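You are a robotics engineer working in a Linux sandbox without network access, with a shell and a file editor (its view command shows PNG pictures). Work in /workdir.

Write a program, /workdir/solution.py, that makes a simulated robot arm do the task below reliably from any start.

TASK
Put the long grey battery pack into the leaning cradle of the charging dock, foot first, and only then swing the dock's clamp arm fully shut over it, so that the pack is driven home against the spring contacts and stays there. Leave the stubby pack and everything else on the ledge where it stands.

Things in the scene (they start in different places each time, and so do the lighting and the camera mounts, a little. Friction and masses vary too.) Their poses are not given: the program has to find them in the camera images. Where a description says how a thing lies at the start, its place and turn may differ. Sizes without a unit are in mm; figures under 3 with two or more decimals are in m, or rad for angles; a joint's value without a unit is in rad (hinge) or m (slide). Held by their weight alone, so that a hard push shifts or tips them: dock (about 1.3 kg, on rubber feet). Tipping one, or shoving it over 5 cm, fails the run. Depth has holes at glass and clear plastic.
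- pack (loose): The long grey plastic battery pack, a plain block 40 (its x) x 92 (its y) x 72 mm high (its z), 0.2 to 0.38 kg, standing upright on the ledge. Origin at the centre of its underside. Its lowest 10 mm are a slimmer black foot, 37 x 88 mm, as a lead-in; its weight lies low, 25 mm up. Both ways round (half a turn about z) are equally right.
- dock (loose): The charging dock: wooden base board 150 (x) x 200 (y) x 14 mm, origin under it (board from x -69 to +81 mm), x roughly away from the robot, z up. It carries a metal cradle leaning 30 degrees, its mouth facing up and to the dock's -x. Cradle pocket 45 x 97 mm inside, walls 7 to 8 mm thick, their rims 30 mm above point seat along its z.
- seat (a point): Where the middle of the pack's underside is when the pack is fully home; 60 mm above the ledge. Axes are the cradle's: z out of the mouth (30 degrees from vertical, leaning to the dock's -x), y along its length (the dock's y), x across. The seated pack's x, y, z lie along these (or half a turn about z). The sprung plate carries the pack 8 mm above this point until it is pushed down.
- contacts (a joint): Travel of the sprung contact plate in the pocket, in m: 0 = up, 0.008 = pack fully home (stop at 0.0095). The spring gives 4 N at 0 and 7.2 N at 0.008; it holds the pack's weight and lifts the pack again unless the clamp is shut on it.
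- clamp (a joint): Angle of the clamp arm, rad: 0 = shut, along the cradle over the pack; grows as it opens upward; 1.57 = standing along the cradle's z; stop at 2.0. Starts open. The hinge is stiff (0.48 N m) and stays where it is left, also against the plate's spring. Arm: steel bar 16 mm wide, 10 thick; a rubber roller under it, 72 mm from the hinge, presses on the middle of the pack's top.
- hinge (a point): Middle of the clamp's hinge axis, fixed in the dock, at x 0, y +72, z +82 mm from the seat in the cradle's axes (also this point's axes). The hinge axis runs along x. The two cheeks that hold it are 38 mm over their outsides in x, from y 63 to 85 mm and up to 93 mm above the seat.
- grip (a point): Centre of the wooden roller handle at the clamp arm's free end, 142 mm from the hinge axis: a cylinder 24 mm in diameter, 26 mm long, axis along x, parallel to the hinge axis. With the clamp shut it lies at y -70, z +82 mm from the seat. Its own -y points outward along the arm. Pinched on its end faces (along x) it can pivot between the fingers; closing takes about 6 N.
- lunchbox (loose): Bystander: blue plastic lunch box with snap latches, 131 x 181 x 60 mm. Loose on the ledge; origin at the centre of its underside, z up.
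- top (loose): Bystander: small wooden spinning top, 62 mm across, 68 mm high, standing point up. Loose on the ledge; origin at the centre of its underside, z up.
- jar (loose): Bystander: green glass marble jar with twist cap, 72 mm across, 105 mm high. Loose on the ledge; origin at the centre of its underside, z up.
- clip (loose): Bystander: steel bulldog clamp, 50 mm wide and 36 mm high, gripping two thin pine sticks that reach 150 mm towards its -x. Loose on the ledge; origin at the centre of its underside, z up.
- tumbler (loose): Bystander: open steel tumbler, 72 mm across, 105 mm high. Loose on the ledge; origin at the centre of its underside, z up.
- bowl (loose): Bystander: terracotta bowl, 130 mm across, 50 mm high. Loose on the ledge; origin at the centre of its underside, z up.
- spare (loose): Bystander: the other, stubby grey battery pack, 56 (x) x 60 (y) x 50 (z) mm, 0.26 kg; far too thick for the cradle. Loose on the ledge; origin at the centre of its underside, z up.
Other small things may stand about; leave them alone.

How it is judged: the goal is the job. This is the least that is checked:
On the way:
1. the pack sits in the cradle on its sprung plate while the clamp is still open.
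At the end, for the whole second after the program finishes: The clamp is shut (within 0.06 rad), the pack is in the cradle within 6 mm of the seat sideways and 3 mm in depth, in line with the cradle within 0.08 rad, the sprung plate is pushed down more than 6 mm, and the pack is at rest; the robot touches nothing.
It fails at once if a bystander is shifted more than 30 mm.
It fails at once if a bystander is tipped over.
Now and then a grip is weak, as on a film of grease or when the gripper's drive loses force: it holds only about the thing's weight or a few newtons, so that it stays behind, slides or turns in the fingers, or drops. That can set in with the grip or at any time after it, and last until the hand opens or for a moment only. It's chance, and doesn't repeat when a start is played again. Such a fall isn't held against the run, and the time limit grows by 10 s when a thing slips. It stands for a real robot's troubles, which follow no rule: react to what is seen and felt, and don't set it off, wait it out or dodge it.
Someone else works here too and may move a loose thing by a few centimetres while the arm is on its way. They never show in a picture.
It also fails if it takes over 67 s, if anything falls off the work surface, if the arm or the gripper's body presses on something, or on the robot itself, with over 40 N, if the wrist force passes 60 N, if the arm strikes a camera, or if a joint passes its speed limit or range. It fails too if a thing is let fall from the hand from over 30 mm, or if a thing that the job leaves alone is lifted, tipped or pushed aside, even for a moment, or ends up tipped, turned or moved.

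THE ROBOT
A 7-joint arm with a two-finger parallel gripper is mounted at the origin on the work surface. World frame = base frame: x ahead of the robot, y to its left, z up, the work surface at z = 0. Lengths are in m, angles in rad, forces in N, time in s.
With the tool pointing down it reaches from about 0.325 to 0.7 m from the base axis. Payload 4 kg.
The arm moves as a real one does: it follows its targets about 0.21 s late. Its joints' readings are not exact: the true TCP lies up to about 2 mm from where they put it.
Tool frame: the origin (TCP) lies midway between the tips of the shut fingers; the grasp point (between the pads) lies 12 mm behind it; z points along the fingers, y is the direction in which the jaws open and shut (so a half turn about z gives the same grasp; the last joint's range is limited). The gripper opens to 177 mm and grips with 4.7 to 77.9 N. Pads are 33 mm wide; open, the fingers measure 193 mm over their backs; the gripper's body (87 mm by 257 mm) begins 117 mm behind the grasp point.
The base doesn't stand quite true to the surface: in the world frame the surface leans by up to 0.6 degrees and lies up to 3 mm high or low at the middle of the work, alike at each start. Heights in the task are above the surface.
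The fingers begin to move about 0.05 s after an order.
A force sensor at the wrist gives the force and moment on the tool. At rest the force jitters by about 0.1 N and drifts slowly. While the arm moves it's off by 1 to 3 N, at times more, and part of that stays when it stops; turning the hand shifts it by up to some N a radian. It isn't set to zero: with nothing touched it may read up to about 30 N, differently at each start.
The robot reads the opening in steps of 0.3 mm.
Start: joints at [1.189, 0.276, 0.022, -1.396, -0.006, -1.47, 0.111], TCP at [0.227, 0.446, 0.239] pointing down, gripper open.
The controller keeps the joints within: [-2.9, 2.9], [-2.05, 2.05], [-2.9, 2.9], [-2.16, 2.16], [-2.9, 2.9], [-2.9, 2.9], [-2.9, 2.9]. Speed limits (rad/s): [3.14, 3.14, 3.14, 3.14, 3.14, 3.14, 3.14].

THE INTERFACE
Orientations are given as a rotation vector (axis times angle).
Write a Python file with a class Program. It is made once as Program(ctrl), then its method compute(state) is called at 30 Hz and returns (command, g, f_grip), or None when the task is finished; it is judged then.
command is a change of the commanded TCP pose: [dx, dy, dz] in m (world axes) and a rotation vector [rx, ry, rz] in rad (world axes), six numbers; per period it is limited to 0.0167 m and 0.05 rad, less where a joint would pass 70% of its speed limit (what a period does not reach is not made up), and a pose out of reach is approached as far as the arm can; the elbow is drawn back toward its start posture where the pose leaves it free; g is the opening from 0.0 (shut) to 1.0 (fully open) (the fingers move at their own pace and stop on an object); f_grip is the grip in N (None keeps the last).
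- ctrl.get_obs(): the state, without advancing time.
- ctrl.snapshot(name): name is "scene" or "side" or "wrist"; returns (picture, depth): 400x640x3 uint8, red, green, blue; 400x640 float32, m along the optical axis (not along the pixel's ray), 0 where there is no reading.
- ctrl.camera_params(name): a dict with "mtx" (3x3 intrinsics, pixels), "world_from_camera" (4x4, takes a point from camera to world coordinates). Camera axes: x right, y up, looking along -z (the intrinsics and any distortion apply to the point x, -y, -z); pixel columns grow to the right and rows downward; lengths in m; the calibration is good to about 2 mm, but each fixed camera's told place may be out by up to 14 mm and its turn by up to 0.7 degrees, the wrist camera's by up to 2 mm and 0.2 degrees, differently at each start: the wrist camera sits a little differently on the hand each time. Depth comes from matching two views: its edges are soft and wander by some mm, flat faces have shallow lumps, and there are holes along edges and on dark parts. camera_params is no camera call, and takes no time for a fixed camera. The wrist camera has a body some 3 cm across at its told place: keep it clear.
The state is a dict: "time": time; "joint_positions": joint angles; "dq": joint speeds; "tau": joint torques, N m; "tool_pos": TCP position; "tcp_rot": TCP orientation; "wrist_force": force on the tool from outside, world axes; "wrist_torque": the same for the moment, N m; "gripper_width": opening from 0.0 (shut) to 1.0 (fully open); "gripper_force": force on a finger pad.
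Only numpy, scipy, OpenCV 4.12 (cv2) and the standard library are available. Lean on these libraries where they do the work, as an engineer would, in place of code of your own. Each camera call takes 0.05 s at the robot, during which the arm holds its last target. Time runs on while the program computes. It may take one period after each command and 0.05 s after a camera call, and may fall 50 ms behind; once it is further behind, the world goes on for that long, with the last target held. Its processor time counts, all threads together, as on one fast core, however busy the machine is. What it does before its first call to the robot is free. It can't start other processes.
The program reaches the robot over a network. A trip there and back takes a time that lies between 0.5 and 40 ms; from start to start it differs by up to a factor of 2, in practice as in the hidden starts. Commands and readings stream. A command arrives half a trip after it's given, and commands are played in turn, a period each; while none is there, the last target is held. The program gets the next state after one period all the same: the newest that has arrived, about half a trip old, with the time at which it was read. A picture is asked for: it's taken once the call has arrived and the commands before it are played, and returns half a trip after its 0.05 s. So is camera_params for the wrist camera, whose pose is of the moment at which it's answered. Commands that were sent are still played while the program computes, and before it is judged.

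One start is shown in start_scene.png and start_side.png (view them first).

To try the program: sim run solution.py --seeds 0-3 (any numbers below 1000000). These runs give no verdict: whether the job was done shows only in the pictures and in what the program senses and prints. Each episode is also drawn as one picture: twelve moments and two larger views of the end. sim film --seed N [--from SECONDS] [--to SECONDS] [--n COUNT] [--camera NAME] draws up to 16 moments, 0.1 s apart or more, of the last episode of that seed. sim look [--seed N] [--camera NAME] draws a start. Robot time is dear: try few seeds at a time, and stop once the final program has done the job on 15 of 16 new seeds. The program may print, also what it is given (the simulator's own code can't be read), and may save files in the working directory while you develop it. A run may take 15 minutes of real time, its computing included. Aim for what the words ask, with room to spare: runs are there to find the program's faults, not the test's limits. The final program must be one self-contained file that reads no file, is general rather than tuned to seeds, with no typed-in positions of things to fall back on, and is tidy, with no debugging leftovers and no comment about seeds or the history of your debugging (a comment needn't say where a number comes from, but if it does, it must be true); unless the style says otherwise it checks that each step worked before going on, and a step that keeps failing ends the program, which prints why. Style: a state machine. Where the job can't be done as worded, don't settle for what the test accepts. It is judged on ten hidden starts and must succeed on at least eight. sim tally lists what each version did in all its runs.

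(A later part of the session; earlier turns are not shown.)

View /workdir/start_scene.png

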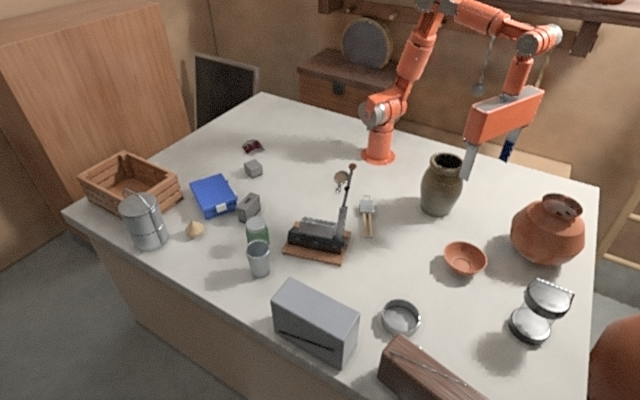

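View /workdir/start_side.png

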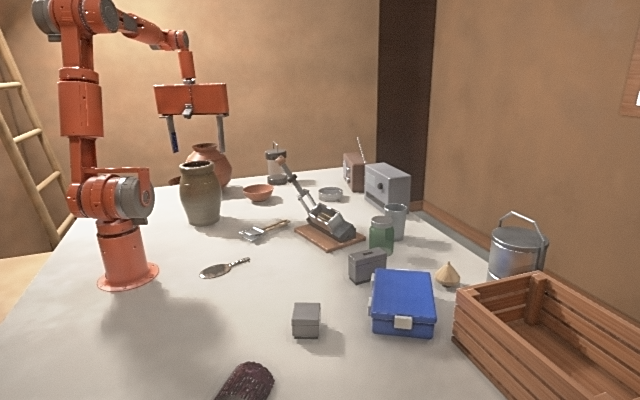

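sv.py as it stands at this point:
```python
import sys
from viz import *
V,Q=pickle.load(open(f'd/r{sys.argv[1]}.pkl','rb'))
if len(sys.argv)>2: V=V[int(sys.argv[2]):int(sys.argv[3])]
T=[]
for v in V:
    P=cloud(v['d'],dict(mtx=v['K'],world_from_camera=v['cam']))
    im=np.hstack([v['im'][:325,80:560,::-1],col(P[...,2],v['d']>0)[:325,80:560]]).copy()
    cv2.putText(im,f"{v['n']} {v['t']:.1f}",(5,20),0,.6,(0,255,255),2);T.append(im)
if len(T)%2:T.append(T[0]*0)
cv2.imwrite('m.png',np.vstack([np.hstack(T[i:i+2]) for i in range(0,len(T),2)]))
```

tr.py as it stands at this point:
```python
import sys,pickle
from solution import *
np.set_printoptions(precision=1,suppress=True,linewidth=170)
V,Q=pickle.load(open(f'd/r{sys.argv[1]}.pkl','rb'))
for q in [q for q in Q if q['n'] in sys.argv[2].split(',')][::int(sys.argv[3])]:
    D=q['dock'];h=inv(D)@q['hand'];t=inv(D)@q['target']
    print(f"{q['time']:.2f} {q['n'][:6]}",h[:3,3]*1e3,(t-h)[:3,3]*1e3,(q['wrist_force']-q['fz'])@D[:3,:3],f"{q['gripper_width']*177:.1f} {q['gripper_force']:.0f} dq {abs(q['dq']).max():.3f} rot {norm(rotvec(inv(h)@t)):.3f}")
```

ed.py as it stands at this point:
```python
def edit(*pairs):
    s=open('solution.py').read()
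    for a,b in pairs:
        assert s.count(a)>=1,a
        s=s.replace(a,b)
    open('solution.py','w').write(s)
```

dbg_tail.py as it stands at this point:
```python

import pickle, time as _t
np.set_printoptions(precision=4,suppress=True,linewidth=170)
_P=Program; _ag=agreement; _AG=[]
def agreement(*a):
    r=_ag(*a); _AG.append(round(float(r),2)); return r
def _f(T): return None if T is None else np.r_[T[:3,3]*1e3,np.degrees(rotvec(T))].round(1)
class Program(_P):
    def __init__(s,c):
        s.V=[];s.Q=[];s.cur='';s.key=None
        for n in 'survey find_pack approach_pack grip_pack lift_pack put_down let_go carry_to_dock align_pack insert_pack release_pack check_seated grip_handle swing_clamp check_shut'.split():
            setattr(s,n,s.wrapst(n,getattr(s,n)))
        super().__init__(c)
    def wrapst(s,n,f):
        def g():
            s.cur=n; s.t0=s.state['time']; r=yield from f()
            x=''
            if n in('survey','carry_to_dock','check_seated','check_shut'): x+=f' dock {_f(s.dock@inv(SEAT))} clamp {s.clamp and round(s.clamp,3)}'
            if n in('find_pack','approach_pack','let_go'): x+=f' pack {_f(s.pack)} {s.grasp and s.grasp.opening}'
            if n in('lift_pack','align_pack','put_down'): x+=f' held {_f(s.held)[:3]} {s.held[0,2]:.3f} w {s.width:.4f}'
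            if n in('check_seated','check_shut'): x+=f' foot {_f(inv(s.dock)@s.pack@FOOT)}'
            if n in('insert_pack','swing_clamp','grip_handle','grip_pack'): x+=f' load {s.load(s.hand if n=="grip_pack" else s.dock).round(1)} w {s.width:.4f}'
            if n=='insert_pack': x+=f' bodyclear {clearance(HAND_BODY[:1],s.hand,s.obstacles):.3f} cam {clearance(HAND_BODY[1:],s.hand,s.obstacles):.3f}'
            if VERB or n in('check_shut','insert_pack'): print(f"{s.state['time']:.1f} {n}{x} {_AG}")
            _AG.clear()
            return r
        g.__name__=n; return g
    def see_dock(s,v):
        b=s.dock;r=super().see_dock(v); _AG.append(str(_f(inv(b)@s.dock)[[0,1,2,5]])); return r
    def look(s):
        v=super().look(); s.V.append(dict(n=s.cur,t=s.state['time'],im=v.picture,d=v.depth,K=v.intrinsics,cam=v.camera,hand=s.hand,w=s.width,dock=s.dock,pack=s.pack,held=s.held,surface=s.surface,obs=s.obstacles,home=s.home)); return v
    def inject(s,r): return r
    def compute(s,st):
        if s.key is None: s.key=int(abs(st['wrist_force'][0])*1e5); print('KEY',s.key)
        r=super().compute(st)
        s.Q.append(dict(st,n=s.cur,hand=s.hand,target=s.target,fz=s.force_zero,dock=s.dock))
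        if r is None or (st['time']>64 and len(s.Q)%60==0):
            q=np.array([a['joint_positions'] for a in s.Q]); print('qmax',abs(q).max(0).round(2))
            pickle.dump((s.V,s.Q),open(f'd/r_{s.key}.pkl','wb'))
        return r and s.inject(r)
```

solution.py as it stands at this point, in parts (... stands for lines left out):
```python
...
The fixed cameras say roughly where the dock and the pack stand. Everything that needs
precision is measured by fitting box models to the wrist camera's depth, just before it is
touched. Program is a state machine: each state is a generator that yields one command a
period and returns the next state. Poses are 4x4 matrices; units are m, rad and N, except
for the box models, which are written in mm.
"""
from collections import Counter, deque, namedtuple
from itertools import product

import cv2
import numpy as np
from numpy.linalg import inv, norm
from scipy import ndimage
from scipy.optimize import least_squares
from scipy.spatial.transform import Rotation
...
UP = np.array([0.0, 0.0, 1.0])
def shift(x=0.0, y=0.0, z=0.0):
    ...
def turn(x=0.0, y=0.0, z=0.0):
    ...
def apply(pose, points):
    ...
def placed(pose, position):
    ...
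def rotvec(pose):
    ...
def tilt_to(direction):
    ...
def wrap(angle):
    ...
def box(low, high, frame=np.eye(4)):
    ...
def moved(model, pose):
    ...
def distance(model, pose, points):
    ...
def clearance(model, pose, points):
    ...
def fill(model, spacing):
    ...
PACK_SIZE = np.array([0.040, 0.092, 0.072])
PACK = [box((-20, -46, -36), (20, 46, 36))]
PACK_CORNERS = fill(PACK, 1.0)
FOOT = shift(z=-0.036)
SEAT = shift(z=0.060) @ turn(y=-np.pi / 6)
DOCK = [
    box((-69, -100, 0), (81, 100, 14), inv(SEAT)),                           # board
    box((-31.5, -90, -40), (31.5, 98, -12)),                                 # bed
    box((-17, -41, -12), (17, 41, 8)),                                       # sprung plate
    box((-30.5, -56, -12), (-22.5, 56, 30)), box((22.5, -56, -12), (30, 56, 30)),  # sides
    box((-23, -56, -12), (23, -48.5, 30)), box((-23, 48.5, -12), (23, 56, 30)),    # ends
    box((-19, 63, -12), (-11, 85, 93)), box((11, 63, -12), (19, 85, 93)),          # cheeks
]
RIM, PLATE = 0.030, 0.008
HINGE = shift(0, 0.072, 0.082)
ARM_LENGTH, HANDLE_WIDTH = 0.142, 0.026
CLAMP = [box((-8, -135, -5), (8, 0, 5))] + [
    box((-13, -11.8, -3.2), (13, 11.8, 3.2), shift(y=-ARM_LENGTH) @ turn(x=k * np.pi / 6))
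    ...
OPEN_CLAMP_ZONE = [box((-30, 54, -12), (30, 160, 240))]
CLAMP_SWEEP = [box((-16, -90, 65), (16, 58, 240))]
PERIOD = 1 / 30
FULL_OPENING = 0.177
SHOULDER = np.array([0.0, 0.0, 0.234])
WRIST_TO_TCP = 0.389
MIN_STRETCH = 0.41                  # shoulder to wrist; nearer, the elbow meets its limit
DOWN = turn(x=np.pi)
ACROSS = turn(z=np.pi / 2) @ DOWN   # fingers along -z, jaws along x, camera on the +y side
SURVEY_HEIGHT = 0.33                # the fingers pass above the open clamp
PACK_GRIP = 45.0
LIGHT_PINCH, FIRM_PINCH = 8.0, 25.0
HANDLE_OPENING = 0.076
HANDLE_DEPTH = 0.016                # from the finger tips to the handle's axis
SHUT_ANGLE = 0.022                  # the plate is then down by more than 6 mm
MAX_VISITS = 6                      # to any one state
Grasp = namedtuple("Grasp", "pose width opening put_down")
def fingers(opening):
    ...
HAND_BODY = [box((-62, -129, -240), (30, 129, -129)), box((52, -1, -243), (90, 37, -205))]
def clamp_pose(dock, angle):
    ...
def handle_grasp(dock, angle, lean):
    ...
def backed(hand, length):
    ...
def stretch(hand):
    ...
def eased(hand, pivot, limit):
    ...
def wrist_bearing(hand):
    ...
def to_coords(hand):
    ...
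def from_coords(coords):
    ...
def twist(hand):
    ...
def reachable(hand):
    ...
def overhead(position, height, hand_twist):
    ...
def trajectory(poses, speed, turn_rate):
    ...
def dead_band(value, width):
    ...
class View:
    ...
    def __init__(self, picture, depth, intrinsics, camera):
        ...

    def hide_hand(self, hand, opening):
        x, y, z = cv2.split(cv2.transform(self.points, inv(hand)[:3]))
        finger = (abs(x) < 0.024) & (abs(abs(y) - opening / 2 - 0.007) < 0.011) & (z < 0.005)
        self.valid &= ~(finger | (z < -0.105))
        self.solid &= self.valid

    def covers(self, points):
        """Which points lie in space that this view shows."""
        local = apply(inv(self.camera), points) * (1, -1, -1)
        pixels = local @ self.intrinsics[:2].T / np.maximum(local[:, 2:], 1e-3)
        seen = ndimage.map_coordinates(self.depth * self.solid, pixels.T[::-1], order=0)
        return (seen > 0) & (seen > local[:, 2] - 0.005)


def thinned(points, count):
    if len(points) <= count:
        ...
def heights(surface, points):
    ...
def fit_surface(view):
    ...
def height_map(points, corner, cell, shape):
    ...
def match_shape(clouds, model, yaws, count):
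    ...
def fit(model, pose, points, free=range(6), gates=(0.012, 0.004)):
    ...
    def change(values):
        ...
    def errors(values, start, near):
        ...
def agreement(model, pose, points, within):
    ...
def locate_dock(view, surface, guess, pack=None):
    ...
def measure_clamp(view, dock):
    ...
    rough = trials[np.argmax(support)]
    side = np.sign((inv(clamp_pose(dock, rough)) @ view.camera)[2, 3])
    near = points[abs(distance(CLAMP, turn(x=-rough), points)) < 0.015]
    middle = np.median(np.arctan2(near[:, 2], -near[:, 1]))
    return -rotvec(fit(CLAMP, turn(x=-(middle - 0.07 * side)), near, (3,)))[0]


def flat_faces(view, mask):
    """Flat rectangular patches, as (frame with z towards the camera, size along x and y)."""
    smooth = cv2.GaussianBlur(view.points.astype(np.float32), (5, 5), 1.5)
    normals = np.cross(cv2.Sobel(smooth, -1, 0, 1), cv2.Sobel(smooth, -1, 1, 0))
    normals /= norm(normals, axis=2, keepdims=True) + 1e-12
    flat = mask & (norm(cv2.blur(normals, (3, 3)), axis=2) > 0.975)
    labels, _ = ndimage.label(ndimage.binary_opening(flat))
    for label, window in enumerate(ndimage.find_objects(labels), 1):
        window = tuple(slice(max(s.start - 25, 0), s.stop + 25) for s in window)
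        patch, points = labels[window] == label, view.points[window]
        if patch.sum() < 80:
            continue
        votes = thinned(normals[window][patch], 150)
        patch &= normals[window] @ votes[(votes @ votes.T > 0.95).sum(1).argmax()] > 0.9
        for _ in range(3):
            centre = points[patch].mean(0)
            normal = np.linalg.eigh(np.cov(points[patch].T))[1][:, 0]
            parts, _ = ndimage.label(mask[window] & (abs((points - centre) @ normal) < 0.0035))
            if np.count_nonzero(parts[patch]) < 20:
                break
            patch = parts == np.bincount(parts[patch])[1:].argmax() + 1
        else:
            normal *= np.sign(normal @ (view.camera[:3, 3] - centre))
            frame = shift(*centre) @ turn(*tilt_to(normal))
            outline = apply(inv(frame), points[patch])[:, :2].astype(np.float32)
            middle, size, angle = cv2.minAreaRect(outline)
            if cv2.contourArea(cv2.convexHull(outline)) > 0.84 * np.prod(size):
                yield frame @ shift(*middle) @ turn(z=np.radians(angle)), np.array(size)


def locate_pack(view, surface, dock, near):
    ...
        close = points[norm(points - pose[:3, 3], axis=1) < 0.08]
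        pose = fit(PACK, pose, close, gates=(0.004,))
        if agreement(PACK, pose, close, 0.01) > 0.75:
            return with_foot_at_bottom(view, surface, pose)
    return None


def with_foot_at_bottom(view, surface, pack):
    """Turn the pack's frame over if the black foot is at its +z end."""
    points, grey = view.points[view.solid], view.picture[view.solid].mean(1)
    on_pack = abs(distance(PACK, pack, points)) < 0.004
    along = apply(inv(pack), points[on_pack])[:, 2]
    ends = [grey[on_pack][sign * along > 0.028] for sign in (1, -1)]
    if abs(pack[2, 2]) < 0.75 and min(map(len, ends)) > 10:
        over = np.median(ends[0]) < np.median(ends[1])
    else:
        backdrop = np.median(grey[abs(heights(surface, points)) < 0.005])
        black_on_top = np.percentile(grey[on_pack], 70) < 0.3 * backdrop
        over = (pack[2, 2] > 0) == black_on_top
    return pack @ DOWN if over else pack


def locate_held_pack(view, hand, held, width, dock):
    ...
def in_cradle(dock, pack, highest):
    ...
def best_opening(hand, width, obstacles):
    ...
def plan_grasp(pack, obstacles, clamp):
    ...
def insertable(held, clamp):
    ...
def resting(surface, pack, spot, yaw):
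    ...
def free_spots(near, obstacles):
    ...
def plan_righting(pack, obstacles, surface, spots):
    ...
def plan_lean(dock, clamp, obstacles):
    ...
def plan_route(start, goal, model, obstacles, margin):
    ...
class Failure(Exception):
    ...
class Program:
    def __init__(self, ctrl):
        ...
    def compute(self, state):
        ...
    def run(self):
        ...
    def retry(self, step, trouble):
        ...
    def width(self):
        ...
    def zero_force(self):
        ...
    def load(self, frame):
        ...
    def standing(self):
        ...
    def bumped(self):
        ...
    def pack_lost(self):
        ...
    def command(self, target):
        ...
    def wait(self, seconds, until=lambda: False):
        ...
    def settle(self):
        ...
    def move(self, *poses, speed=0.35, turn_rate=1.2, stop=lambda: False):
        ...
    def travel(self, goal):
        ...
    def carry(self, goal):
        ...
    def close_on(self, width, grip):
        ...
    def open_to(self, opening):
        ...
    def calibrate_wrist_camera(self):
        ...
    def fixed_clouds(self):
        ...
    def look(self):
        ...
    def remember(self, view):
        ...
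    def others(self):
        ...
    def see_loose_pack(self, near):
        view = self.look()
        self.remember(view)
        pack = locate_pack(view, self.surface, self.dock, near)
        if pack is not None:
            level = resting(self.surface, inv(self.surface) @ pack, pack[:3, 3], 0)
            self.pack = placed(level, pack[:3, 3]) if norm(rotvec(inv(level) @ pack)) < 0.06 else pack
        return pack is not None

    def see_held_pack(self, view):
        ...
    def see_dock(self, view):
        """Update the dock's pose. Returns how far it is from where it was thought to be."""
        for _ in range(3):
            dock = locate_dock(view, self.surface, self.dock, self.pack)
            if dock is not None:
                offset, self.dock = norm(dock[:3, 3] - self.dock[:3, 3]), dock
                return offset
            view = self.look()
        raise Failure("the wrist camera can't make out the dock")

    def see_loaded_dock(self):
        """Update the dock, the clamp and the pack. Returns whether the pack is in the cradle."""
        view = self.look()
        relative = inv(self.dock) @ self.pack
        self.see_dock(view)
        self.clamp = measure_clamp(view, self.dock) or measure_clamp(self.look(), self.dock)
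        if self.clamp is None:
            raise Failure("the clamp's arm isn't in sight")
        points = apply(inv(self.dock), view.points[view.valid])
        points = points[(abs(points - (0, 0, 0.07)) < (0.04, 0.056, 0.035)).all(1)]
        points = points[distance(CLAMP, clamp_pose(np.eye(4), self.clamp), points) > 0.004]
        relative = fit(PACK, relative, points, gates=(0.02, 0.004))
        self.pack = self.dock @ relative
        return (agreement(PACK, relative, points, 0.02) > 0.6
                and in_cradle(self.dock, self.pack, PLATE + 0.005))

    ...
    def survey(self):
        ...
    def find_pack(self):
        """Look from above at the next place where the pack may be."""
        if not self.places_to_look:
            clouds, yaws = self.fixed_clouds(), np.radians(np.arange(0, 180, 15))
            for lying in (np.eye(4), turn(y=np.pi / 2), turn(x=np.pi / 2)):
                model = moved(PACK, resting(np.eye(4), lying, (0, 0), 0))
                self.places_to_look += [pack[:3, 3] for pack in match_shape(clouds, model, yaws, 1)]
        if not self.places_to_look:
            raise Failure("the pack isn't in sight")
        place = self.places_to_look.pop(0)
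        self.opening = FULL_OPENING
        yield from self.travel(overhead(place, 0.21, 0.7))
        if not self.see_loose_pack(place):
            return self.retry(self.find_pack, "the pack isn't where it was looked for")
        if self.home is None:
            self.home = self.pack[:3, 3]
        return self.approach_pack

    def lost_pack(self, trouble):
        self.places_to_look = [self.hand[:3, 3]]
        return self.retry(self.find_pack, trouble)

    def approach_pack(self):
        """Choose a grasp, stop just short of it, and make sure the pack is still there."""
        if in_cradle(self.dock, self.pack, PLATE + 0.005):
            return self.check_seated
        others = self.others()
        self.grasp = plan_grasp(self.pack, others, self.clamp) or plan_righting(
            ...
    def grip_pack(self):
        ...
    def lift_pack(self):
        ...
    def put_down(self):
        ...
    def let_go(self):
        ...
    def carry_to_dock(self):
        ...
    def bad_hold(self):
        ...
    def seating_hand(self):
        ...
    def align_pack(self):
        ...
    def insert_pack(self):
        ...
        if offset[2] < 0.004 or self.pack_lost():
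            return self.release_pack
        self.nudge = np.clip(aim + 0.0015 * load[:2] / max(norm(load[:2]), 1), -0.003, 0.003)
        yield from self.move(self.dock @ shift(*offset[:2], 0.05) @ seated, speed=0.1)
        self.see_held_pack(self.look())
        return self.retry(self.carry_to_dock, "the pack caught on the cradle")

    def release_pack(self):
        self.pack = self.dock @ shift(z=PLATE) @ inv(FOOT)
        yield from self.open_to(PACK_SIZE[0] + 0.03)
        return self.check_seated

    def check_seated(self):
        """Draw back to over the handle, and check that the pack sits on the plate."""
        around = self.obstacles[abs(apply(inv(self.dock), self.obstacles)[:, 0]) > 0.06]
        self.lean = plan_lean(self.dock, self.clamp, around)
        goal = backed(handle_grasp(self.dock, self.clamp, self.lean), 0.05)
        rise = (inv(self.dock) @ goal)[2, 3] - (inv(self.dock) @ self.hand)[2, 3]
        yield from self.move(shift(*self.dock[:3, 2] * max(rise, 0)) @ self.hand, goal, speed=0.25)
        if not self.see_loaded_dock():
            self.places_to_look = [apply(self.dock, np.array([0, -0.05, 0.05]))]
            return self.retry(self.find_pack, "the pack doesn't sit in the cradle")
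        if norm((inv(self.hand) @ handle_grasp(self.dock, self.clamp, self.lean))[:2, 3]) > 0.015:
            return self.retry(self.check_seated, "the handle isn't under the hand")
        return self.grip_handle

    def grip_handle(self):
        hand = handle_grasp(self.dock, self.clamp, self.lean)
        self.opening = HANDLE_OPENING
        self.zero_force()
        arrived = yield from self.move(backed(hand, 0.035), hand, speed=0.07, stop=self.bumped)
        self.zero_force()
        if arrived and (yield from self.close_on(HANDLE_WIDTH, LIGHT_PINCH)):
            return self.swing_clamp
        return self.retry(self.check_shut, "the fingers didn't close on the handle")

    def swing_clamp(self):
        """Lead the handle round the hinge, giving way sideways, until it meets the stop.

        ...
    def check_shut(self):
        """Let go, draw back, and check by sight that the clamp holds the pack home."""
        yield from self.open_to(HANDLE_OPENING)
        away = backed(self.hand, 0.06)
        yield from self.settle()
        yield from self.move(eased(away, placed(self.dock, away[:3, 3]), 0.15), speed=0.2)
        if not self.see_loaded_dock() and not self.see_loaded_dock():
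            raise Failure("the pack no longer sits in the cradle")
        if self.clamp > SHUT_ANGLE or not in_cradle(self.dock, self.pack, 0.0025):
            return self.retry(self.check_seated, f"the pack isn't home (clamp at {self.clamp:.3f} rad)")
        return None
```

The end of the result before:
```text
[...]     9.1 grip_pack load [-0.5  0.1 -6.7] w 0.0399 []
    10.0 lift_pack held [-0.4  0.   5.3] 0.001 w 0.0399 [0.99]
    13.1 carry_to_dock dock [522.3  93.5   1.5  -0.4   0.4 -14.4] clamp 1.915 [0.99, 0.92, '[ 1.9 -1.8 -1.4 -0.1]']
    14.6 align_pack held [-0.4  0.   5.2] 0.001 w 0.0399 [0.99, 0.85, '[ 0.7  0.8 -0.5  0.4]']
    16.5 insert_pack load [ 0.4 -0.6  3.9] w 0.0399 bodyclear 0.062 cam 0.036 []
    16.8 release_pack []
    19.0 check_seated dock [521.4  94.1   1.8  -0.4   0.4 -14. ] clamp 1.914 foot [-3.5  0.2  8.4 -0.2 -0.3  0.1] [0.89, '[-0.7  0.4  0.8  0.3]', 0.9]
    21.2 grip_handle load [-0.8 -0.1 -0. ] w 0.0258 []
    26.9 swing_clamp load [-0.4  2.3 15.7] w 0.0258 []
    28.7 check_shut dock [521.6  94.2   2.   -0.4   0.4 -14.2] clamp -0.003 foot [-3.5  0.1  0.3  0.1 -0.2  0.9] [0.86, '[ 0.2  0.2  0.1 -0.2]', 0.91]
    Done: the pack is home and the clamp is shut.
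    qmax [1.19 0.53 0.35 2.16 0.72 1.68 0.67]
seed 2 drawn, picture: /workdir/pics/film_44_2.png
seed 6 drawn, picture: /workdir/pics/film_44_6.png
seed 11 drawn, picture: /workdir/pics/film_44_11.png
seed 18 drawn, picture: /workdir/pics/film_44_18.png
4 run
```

```bash
cd /workdir; python3 sv.py 6 5 9; cp m.png m2.png; python3 sv.py 2 6 12; python3 tr.py 6 insert_pack,release_pack,check_seated 3 | head -40
```

View /workdir/m.png

View /workdir/m2.png

```text
13.32 insert [ 1.1  0.5 81.2] [ 0.1 -0.1 -0.7] [ 0.  -0.1  0. ] 39.9 45 dq 0.016 rot 0.002
13.47 insert [ 1.3  0.2 80.9] [ 0.1  0.2 -2.6] [-0.5  0.1  0.5] 39.9 45 dq 0.040 rot 0.001
13.57 insert [ 1.4  0.  80. ] [ 0.1  0.2 -3.9] [-0.1  0.3  0.2] 39.9 45 dq 0.062 rot 0.001
13.68 insert [ 1.5 -0.1 78.3] [ 0.   0.3 -4.4] [ 0.2 -0.   0.3] 39.9 45 dq 0.072 rot 0.000
13.78 insert [ 1.6 -0.1 76.4] [ 0.   0.3 -4.6] [0.1 0.2 1. ] 39.9 45 dq 0.074 rot 0.001
13.88 insert [ 1.7 -0.2 74.3] [-0.1  0.3 -4.7] [ 0.1 -0.4  0.4] 39.9 45 dq 0.078 rot 0.001
13.97 insert [ 1.8 -0.2 72.1] [-0.2  0.3 -4.8] [-0.5  0.3  0.1] 39.9 45 dq 0.079 rot 0.001
14.07 insert [ 1.9 -0.2 69.9] [-0.2  0.3 -4.8] [-0.4  0.   0.4] 39.9 45 dq 0.077 rot 0.001
14.18 insert [ 1.9 -0.2 67.7] [-0.3  0.3 -4.8] [0.3 0.5 0.4] 39.9 45 dq 0.077 rot 0.001
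14.28 insert [ 2.  -0.2 65.6] [-0.4  0.3 -4.8] [ 0.  -0.1  0.4] 39.9 45 dq 0.080 rot 0.001
14.38 insert [ 2.  -0.1 63.4] [-0.5  0.2 -4.9] [-0.  -0.2  0.5] 39.9 45 dq 0.079 rot 0.001
14.47 insert [ 2.1 -0.2 61.2] [-0.6  0.2 -4.9] [0.2 0.3 0.2] 39.9 45 dq 0.077 rot 0.001
14.57 insert [ 2.2 -0.2 59. ] [-0.8  0.2 -4.9] [-0.1 -0.   0.4] 39.9 45 dq 0.081 rot 0.001
14.68 insert [ 2.3 -0.2 56.8] [-1.   0.3 -4.9] [ 0.3 -0.1  0.2] 39.9 45 dq 0.076 rot 0.002
14.78 insert [ 2.4 -0.3 54.6] [-1.2  0.3 -4.9] [-0.2  0.1  0.3] 39.9 45 dq 0.077 rot 0.002
14.88 insert [ 2.2 -0.2 52.4] [-1.1  0.3 -4.9] [0.1 0.1 0.1] 39.9 45 dq 0.078 rot 0.002
14.97 insert [ 1.9 -0.1 50.2] [-1.   0.2 -4.9] [-0.2  0.4  0.5] 39.9 45 dq 0.076 rot 0.001
15.07 insert [ 1.9 -0.1 48.2] [-0.9  0.  -3.7] [-0.  -0.2  4.6] 39.9 45 dq 0.073 rot 0.001
15.18 releas [ 1.9 -0.  46.3] [ 0.  -0.   0.6] [-0.2 -0.   5. ] 39.9 45 dq 0.052 rot 0.000
15.28 releas [ 1.6 -0.2 45.7] [0.3 0.2 1.2] [-0.8 -0.1  4.3] 44.3 1 dq 0.021 rot 0.001
15.38 releas [ 1.8 -0.2 45.8] [0.1 0.2 1.1] [1.4 0.1 3.3] 61.6 0 dq 0.010 rot 0.000
15.47 releas [ 1.8 -0.2 45.8] [0.  0.2 1. ] [1.5 0.2 3.4] 68.9 0 dq 0.006 rot 0.000
15.57 check_ [ 1.8 -0.1 45.9] [0.  0.1 2.1] [1.7 0.4 3.4] 69.8 0 dq 0.005 rot 0.001
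15.68 check_ [ 1.6 -0.4 45.9] [0.3 0.3 9.5] [2.3 0.2 3.1] 70.1 0 dq 0.035 rot 0.001
15.78 check_ [ 1.1 -1.6 47.8] [ 0.7  1.5 25.1] [2.  0.1 2.7] 70.1 0 dq 0.146 rot 0.003
15.88 check_ [ 2.3 -4.3 55.1] [-0.5  4.3 41.7] [ 1.8 -1.3  1.6] 70.1 0 dq 0.368 rot 0.008
15.97 check_ [ 2.5 -3.2 70. ] [-0.7  3.1 51.9] [1.9 1.3 3.1] 70.1 0 dq 0.571 rot 0.006
16.07 check_ [ 2.9 -2.7 90.2] [-1.1  2.6 56.7] [1.5 0.9 4.4] 70.1 0 dq 0.708 rot 0.006
16.18 check_ [  3.2  -2.2 113.2] [-1.4  2.1 58.7] [ 1.5 -0.4  3.6] 70.1 0 dq 0.765 rot 0.005
16.27 check_ [  3.4  -3.  137.1] [-1.6  2.9 59.7] [ 1.7 -0.4  2.1] 70.1 0 dq 0.783 rot 0.007
16.38 check_ [  4.2  -5.2 161.1] [-2.4  6.4 59.3] [ 2.1 -0.5  2.8] 70.1 0 dq 0.789 rot 0.011
16.48 check_ [  4.2  -4.4 185.7] [-2.5 13.8 51.6] [2.3 0.2 3. ] 70.1 0 dq 0.781 rot 0.028
16.57 check_ [  4.4  -2.4 208.3] [-2.9 29.8 36. ] [ 2.9 -0.5  2.9] 70.1 0 dq 0.750 rot 0.079
16.68 check_ [  3.5   5.2 225.8] [-2.4 46.3 19.4] [ 2.2 -0.7  3.7] 70.1 0 dq 0.729 rot 0.135
16.77 check_ [  4.3  19.6 236.6] [-3.5 56.9  8.7] [ 2.1 -1.3  3.3] 70.1 0 dq 0.733 rot 0.169
16.88 check_ [  4.6  39.7 241.8] [-4.2 61.5  3.5] [3.  1.8 4.2] 70.1 0 dq 0.887 rot 0.183
16.98 check_ [  5.3  63.9 243.8] [-5.1 58.4  1.4] [ 1.1 -2.4  4.8] 70.1 0 dq 1.007 rot 0.178
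17.07 check_ [  4.4  90.3 244.9] [-4.3 43.9  0.3] [ 2.  -0.5  4.8] 70.1 0 dq 0.985 rot 0.144
17.18 check_ [  1.7 113.5 245.2] [-1.7 23.9  0.1] [1.6 1.4 2.9] 70.1 0 dq 0.772 rot 0.093
17.27 check_ [  0.7 126.7 244.6] [-0.7 10.8  0.7] [1.4 1.9 3.1] 70.1 0 dq 0.458 rot 0.048
```

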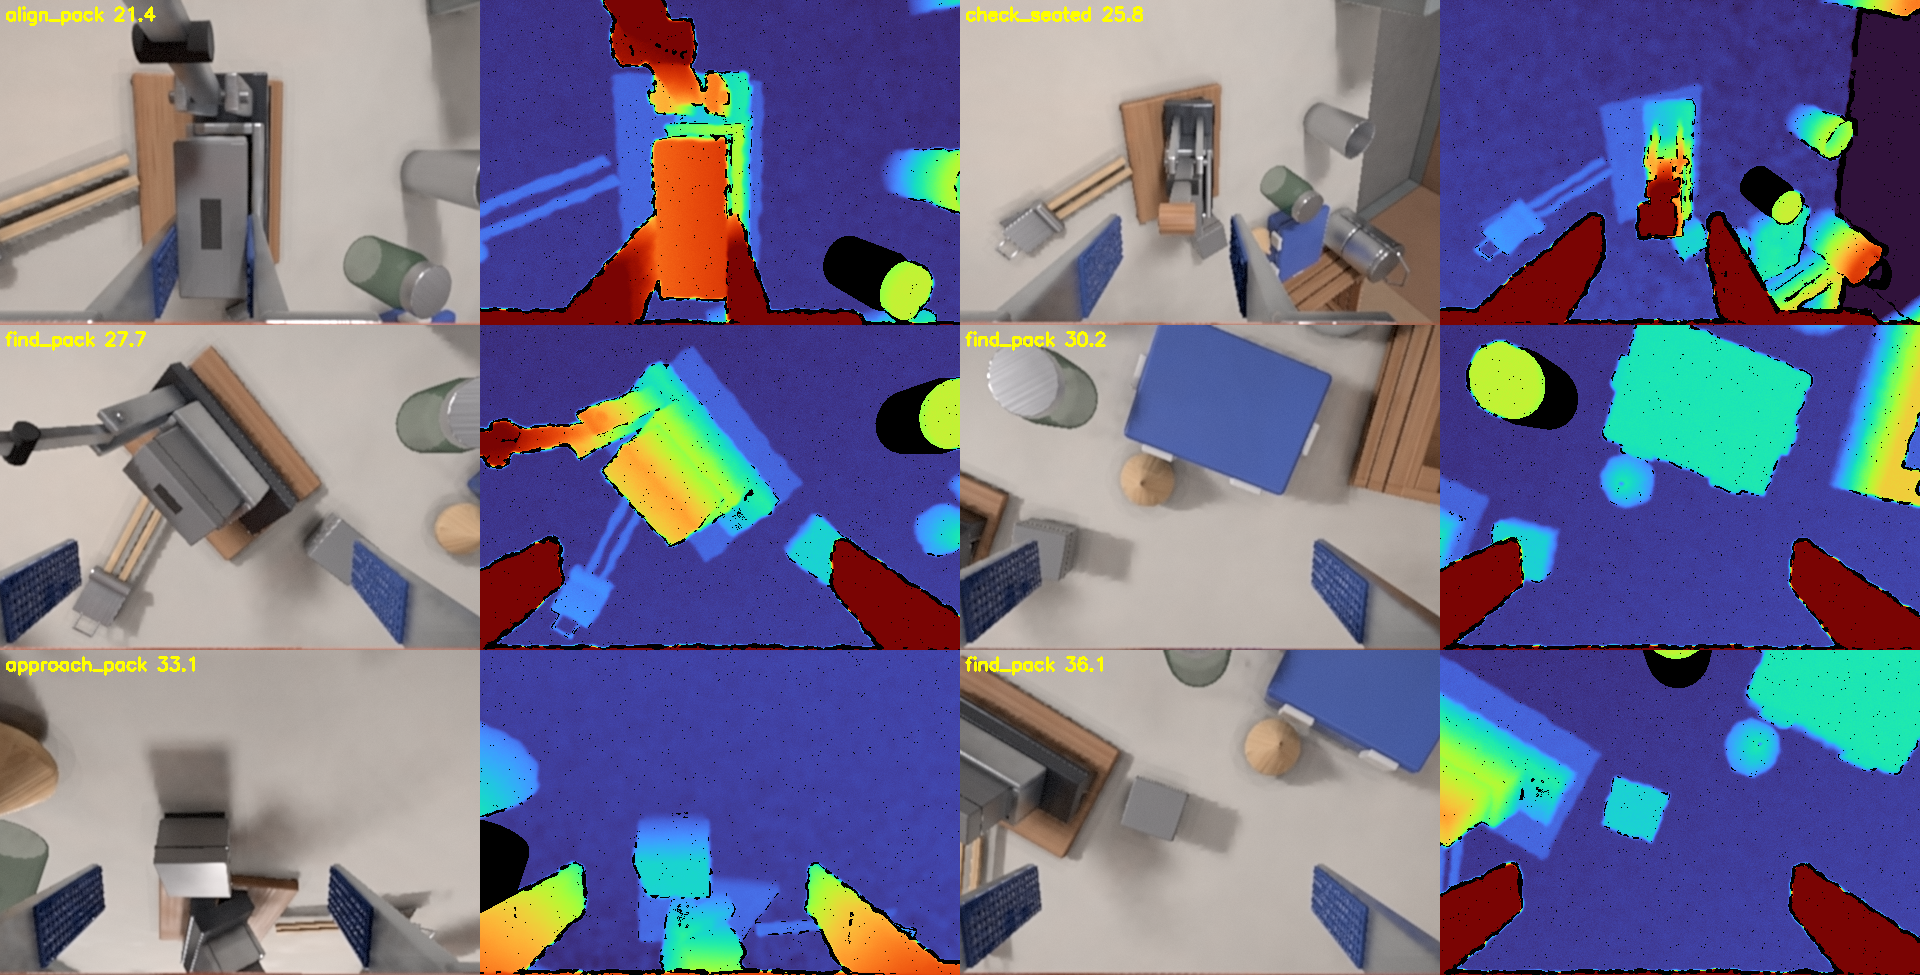

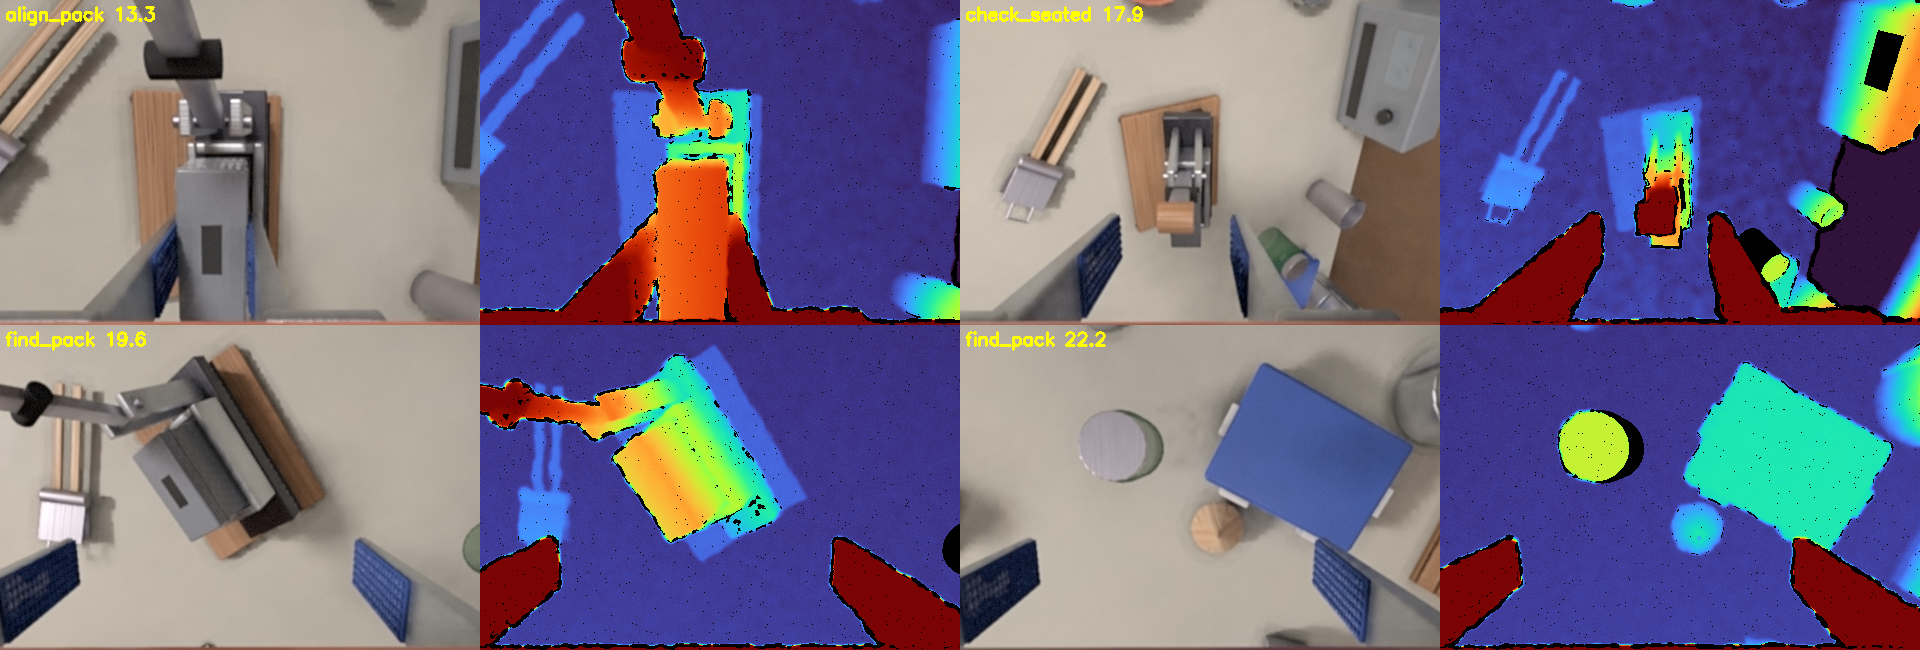

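```bash
cd /workdir; python3 - <<'E'
from ed import edit
s=open('solution.py').read()
a=s.index("def flat_faces(");b=s.index("def with_foot_at_bottom")
s=s[:a]+'''def flat_patches(view, mask):
    """Runs of pixels that face one way, as (window of the image, mask in that window)."""
    smooth = cv2.GaussianBlur(view.points.astype(np.float32), (5, 5), 1.5)
    normals = np.cross(cv2.Sobel(smooth, -1, 0, 1), cv2.Sobel(smooth, -1, 1, 0))
    normals /= norm(normals, axis=2, keepdims=True) + 1e-12
    flat = mask & view.solid & (norm(cv2.blur(normals, (3, 3)), axis=2) > 0.975)
    labels, _ = ndimage.label(ndimage.binary_opening(flat))
    for label, window in enumerate(ndimage.find_objects(labels), 1):
        window = tuple(slice(max(span.start - 25, 0), span.stop + 25) for span in window)
        rest = labels[window] == label
        for _ in range(3):
            if rest.sum() < 100:
                break
            votes = thinned(normals[window][rest], 150)
            patch = rest & (normals[window] @ votes[(votes @ votes.T > 0.95).sum(1).argmax()] > 0.9)
            rest &= ~patch
            if patch.sum() >= 100:
                yield window, patch


def flat_faces(view, mask):
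    """Rectangles around flat patches, as (frame with z to the camera, size along x and y)."""
    for window, patch in flat_patches(view, mask):
        points = view.points[window]
        for _ in range(3):
            centre = points[patch].mean(0)
            normal = np.linalg.eigh(np.cov(points[patch].T))[1][:, 0]
            parts, _ = ndimage.label(mask[window] & (abs((points - centre) @ normal) < 0.0035))
            if np.count_nonzero(parts[patch]) < 20:
                break
            patch = parts == np.bincount(parts[patch])[1:].argmax() + 1
        else:
            normal *= np.sign(normal @ (view.camera[:3, 3] - centre))
            frame = shift(*centre) @ turn(*tilt_to(normal))
            outline = apply(inv(frame), points[patch])[:, :2].astype(np.float32)
            middle, size, angle = cv2.minAreaRect(outline)
            yield frame @ shift(*middle) @ turn(z=np.radians(angle)), np.array(size)


def pack_guesses(face, size):
    """Poses in which a rectangle is a face of the pack, whole or with one end hidden."""
    for first, second in permutations(range(3), 2):
        missing = PACK_SIZE[[first, second]] - size
        if abs(missing).min() < 0.008 and -0.009 < missing.min() and missing.max() < 0.03:
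            axes = np.eye(4)
            axes[:2, :3] = np.eye(3)[[first, second]]
            axes[2, :3] = np.cross(axes[0, :3], axes[1, :3])
            slack = np.where(missing > 0.008, missing / 2, 0)
            for side in (1, -1) if slack.any() else (1,):
                yield face @ shift(*side * slack, -PACK_SIZE[3 - first - second] / 2) @ axes


def pack_evidence(view, pack):
    """Shares of a pack's outline in which the view shows its surface, and things behind it."""
    outline = np.zeros(view.depth.shape, np.uint8)
    corners = view.project(apply(pack, PACK_CORNERS - 0.002 * np.sign(PACK_CORNERS)))[0]
    hull = cv2.convexHull(corners.round().astype(np.int32))
    cv2.fillConvexPoly(outline, hull, 1)
    points = apply(inv(pack), view.points[(outline > 0) & view.valid])
    on_pack = abs(distance(PACK, np.eye(4), points)) < 0.004
    eye = (inv(pack) @ view.camera)[:3, 3]
    in_front = ((points * np.sign(eye) > PACK_SIZE / 2) & (abs(eye) > PACK_SIZE / 2)).any(1)
    area = max(cv2.contourArea(hull), outline.sum(), 1)
    return on_pack.sum() / area, (~on_pack & ~in_front).sum() / area


def locate_pack(view, surface, dock, near):
    """The pack's pose, however it lies; or None."""
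    above = heights(surface, view.points)
    mask = view.valid & (above > 0.008) & (above < 0.19)
    mask &= norm(view.points[..., :2] - near[:2], axis=2) < 0.25
    mask[mask] = distance(DOCK, dock, view.points[mask]) > 0.003
    points = view.points[mask]
    guesses = []
    for face, size in flat_faces(view, mask):
        for pose in pack_guesses(face, size):
            lowest = heights(surface, apply(pose, PACK_CORNERS)).min()
            at_dock = norm(pose[:2, 3] - dock[:2, 3]) < 0.12
            if -0.008 < lowest < (0.11 if at_dock else 0.065):
                shown, behind = pack_evidence(view, pose)
                guesses.append((shown - 2 * behind, pose))
    for _, pose in sorted(guesses, key=lambda guess: -guess[0])[:3]:
        close = points[norm(points - pose[:3, 3], axis=1) < 0.08]
        pose = fit(PACK, pose, close, gates=(0.004,))
        shown, behind = pack_evidence(view, pose)
        if shown > 0.7 and behind < 0.06 and agreement(PACK, pose, close, 0.01) > 0.8:
            return with_foot_at_bottom(view, surface, pose)
    return None


'''+s[b:]
a=s.index("    def see_loaded_dock(");b=s.index("    # States.")
s=s[:a]+'''    def see_clamp(self, view):
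        self.see_dock(view)
        self.clamp = measure_clamp(view, self.dock) or measure_clamp(self.look(), self.dock)
        if self.clamp is None:
            raise Failure("the clamp's arm isn't in sight")

    def see_seated_pack(self, view):
        """Update the pack's pose. Returns whether it sits in the cradle."""
        points = apply(inv(self.dock), view.points[view.solid])
        points = points[(abs(points - (0, 0, 0.075)) < (0.04, 0.056, 0.04)).all(1)]
        points = points[distance(CLAMP, clamp_pose(np.eye(4), self.clamp), points) > 0.004]
        relative = fit(PACK, shift(z=PLATE / 2) @ inv(FOOT), points, gates=(0.02, 0.004))
        self.pack = self.dock @ relative
        return (agreement(PACK, relative, points, 0.02) > 0.6
                and in_cradle(self.dock, self.pack, PLATE + 0.005))

'''+s[b:]
a=s.index("    def release_pack(");b=s.index("    def grip_handle")
s=s[:a]+'''    def release_pack(self):
        """Let go, draw back, and check that the pack sits on the plate."""
        yield from self.open_to(PACK_SIZE[0] + 0.036)
        yield from self.move(shift(*0.12 * self.dock[:3, 2]) @ self.hand, speed=0.25)
        if self.see_seated_pack(self.look()):
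            return self.approach_handle
        self.places_to_look = [self.dock[:3, 3]]
        return self.retry(self.find_pack, "the pack doesn't sit in the cradle")

    def approach_handle(self):
        """Stop just over the handle, and measure the dock and the clamp again."""
        around = self.obstacles[abs(apply(inv(self.dock), self.obstacles)[:, 0]) > 0.06]
        self.lean = plan_lean(self.dock, self.clamp, around)
        self.opening = HANDLE_OPENING
        goal = backed(handle_grasp(self.dock, self.clamp, self.lean), 0.05)
        here, there = inv(self.dock) @ self.hand, inv(self.dock) @ goal
        if abs(here[0, 3]) < 0.015 and abs(here[0, 1]) > 0.98:
            rise = max(there[2, 3] - here[2, 3], 0) * self.dock[:3, 2]
            yield from self.move(shift(*rise) @ self.hand, goal, speed=0.25)
        else:
            yield from self.travel(goal)
        self.see_clamp(self.look())
        if norm((inv(self.hand) @ handle_grasp(self.dock, self.clamp, self.lean))[:2, 3]) > 0.015:
            return self.retry(self.approach_handle, "the handle isn't under the hand")
        return self.grip_handle

'''+s[b:]
a=s.index("        if not self.see_loaded_dock() and")
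s=s[:a]+'''        view = self.look()
        self.see_clamp(view)
        if self.clamp > SHUT_ANGLE:
            return self.retry(self.approach_handle, f"the clamp is {self.clamp:.3f} rad short of shut")
        if not (self.see_seated_pack(view) and in_cradle(self.dock, self.pack, 0.002)):
            return self.retry(self.approach_handle, "the pack isn't seen to be home")
        return None
'''
open('solution.py','w').write(s)
edit(("import product","import permutations, product"),
('''    def covers(self, points):
        """Which points lie in space that this view shows."""
        local = apply(inv(self.camera), points) * (1, -1, -1)
        pixels = local @ self.intrinsics[:2].T / np.maximum(local[:, 2:], 1e-3)
''','''    def project(self, points):
        """The pixels and the depths at which points would appear."""
        local = apply(inv(self.camera), points) * (1, -1, -1)
        return local @ self.intrinsics[:2].T / np.maximum(local[:, 2:], 0.01), local[:, 2]

    def covers(self, points):
        """Which points lie in space that this view shows."""
        pixels, depths = self.project(points)
'''),
("(seen > 0) & (seen > local[:, 2] - 0.005)","(seen > 0) & (depths > 0.01) & (seen > depths - 0.005)"))
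s=open('dbg_tail.py').read().replace("release_pack check_seated","release_pack approach_handle").replace("'carry_to_dock','check_seated'","'carry_to_dock','approach_handle'").replace("in('check_seated','check_shut')","in('release_pack','check_shut')")
open('dbg_tail.py','w').write(s)
E
cat > t3.py <<'E'
import pickle,sys,time,solution as S
from solution import *
np.set_printoptions(precision=3,suppress=True,linewidth=170)
for s in sys.argv[1:]:
  V,Q=pickle.load(open(f'd/r{s}.pkl','rb'))
  for v in V:
    if v['n'] not in('find_pack','approach_pack','let_go'): continue
    w=View(v['im'],v['d'],v['K'],v['cam']);w.hide_hand(v['hand'],v['w']);E=[]
    def f(m,p,c,**k):
        r=fit(m,p,c,**k);E.append(np.r_[pack_evidence(w,r),agreement(m,r,c,.01)].round(2));return r
    S.fit=f;t=time.time();p=locate_pack(w,v['surface'],v['dock'],v['hand'][:3,3])
    print(s,v['n'],round(v['t'],1),round(time.time()-t,2),None if p is None else (p[:3,3],p[:3,2]),*E)
E
python3 t3.py 2 6 11 9 5
```

```text
2 find_pack 5.7 0.09 (array([ 0.489, -0.384,  0.039]), array([0.001, 0.006, 1.   ])) [0.99 0.   0.96]
2 approach_pack 8.0 0.11 (array([ 0.508, -0.396,  0.039]), array([0.011, 0.007, 1.   ])) [1.   0.   0.97]
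2 approach_pack 11.8 0.07 (array([ 0.51 , -0.391,  0.039]), array([0.013, 0.005, 1.   ])) [0.99 0.   0.97]
2 find_pack 27.7 0.07 (array([0.489, 0.013, 0.098]), array([-0.488,  0.13 ,  0.863])) [0.94 0.   0.98]
2 find_pack 30.2 0.08 None [0.37 0.18 0.94] [0.36 0.22 0.94] [0.36 0.22 0.94]
2 approach_pack 33.1 0.07 None [0.66 0.31 0.96] [0.66 0.31 0.95] [0.07 0.02 0.76]
2 find_pack 36.1 0.07 (array([0.488, 0.013, 0.097]), array([-0.493,  0.13 ,  0.86 ])) [0.87 0.   0.99]
2 approach_pack 38.8 0.06 None [0.66 0.32 0.96] [0.66 0.31 0.95] [0.08 0.06 0.76]
2 find_pack 41.8 0.08 (array([0.488, 0.012, 0.097]), array([-0.487,  0.119,  0.865])) [0.86 0.01 0.99]
2 approach_pack 44.5 0.06 None [0.67 0.31 0.96] [0.67 0.31 0.96] [0.67 0.3  0.95]
2 find_pack 47.5 0.08 (array([0.488, 0.012, 0.097]), array([-0.485,  0.125,  0.866])) [0.86 0.   0.99]
6 find_pack 5.0 0.07 (array([ 0.465, -0.106,  0.039]), array([0.004, 0.007, 1.   ])) [0.99 0.   0.97]
6 approach_pack 6.5 0.07 (array([ 0.467, -0.107,  0.039]), array([-0.006,  0.014,  1.   ])) [0.99 0.   0.98]
6 find_pack 19.6 0.06 (array([0.46 , 0.157, 0.098]), array([-0.492,  0.042,  0.869])) [0.94 0.   0.98]
6 find_pack 22.2 0.04 None
6 find_pack 23.6 0.04 None
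6 approach_pack 25.9 0.05 None
6 find_pack 28.8 0.05 None [0.36 0.   1.  ] [0.32 0.   1.  ] [0.27 0.   1.  ]
6 find_pack 30.7 0.07 None [0.56 0.12 0.92] [0.56 0.11 0.95] [0.22 0.01 0.83]
11 find_pack 5.5 0.06 (array([ 0.506, -0.213,  0.035]), array([-0.006, -0.003,  1.   ])) [0.98 0.   0.95]
11 approach_pack 7.3 0.07 (array([ 0.506, -0.21 ,  0.035]), array([0.014, 0.02 , 1.   ])) [0.99 0.   0.98]
11 find_pack 21.9 0.05 (array([0.476, 0.172, 0.094]), array([-0.498,  0.017,  0.867])) [0.94 0.   0.98]
11 find_pack 25.2 0.08 None [0.55 0.13 0.8 ] [0.48 0.14 0.82] [0.48 0.13 0.82]
11 find_pack 26.0 0.06 None [0.66 0.31 0.96] [0.47 0.45 0.93]
11 find_pack 27.3 0.05 None [0.22 0.01 0.63] [0.24 0.06 0.66] [0.18 0.31 0.59]
11 find_pack 29.1 0.06 None [0.17 0.01 0.84] [0.14 0.04 0.86]
9 find_pack 5.1 0.06 (array([ 0.613, -0.091,  0.036]), array([-0.008,  0.018,  1.   ])) [0.99 0.   0.96]
9 approach_pack 6.5 0.1 (array([ 0.594, -0.102,  0.036]), array([-0.   ,  0.009,  1.   ])) [0.99 0.   0.98]
9 approach_pack 7.4 0.09 (array([ 0.595, -0.102,  0.036]), array([-0.004,  0.008,  1.   ])) [0.99 0.   0.97]
9 let_go 13.8 0.1 (array([ 0.596, -0.103,  0.036]), array([-0.008,  0.014,  1.   ])) [0.99 0.   0.98]
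9 approach_pack 14.5 0.09 (array([ 0.597, -0.103,  0.036]), array([-0.005,  0.01 ,  1.   ])) [0.99 0.   0.97]
5 find_pack 5.3 0.09 (array([ 0.537, -0.183,  0.036]), array([-0.002,  0.012,  1.   ])) [0.98 0.01 0.96]
5 approach_pack 7.1 0.08 (array([ 0.537, -0.184,  0.036]), array([-0.006,  0.009,  1.   ])) [0.99 0.   0.97]
```

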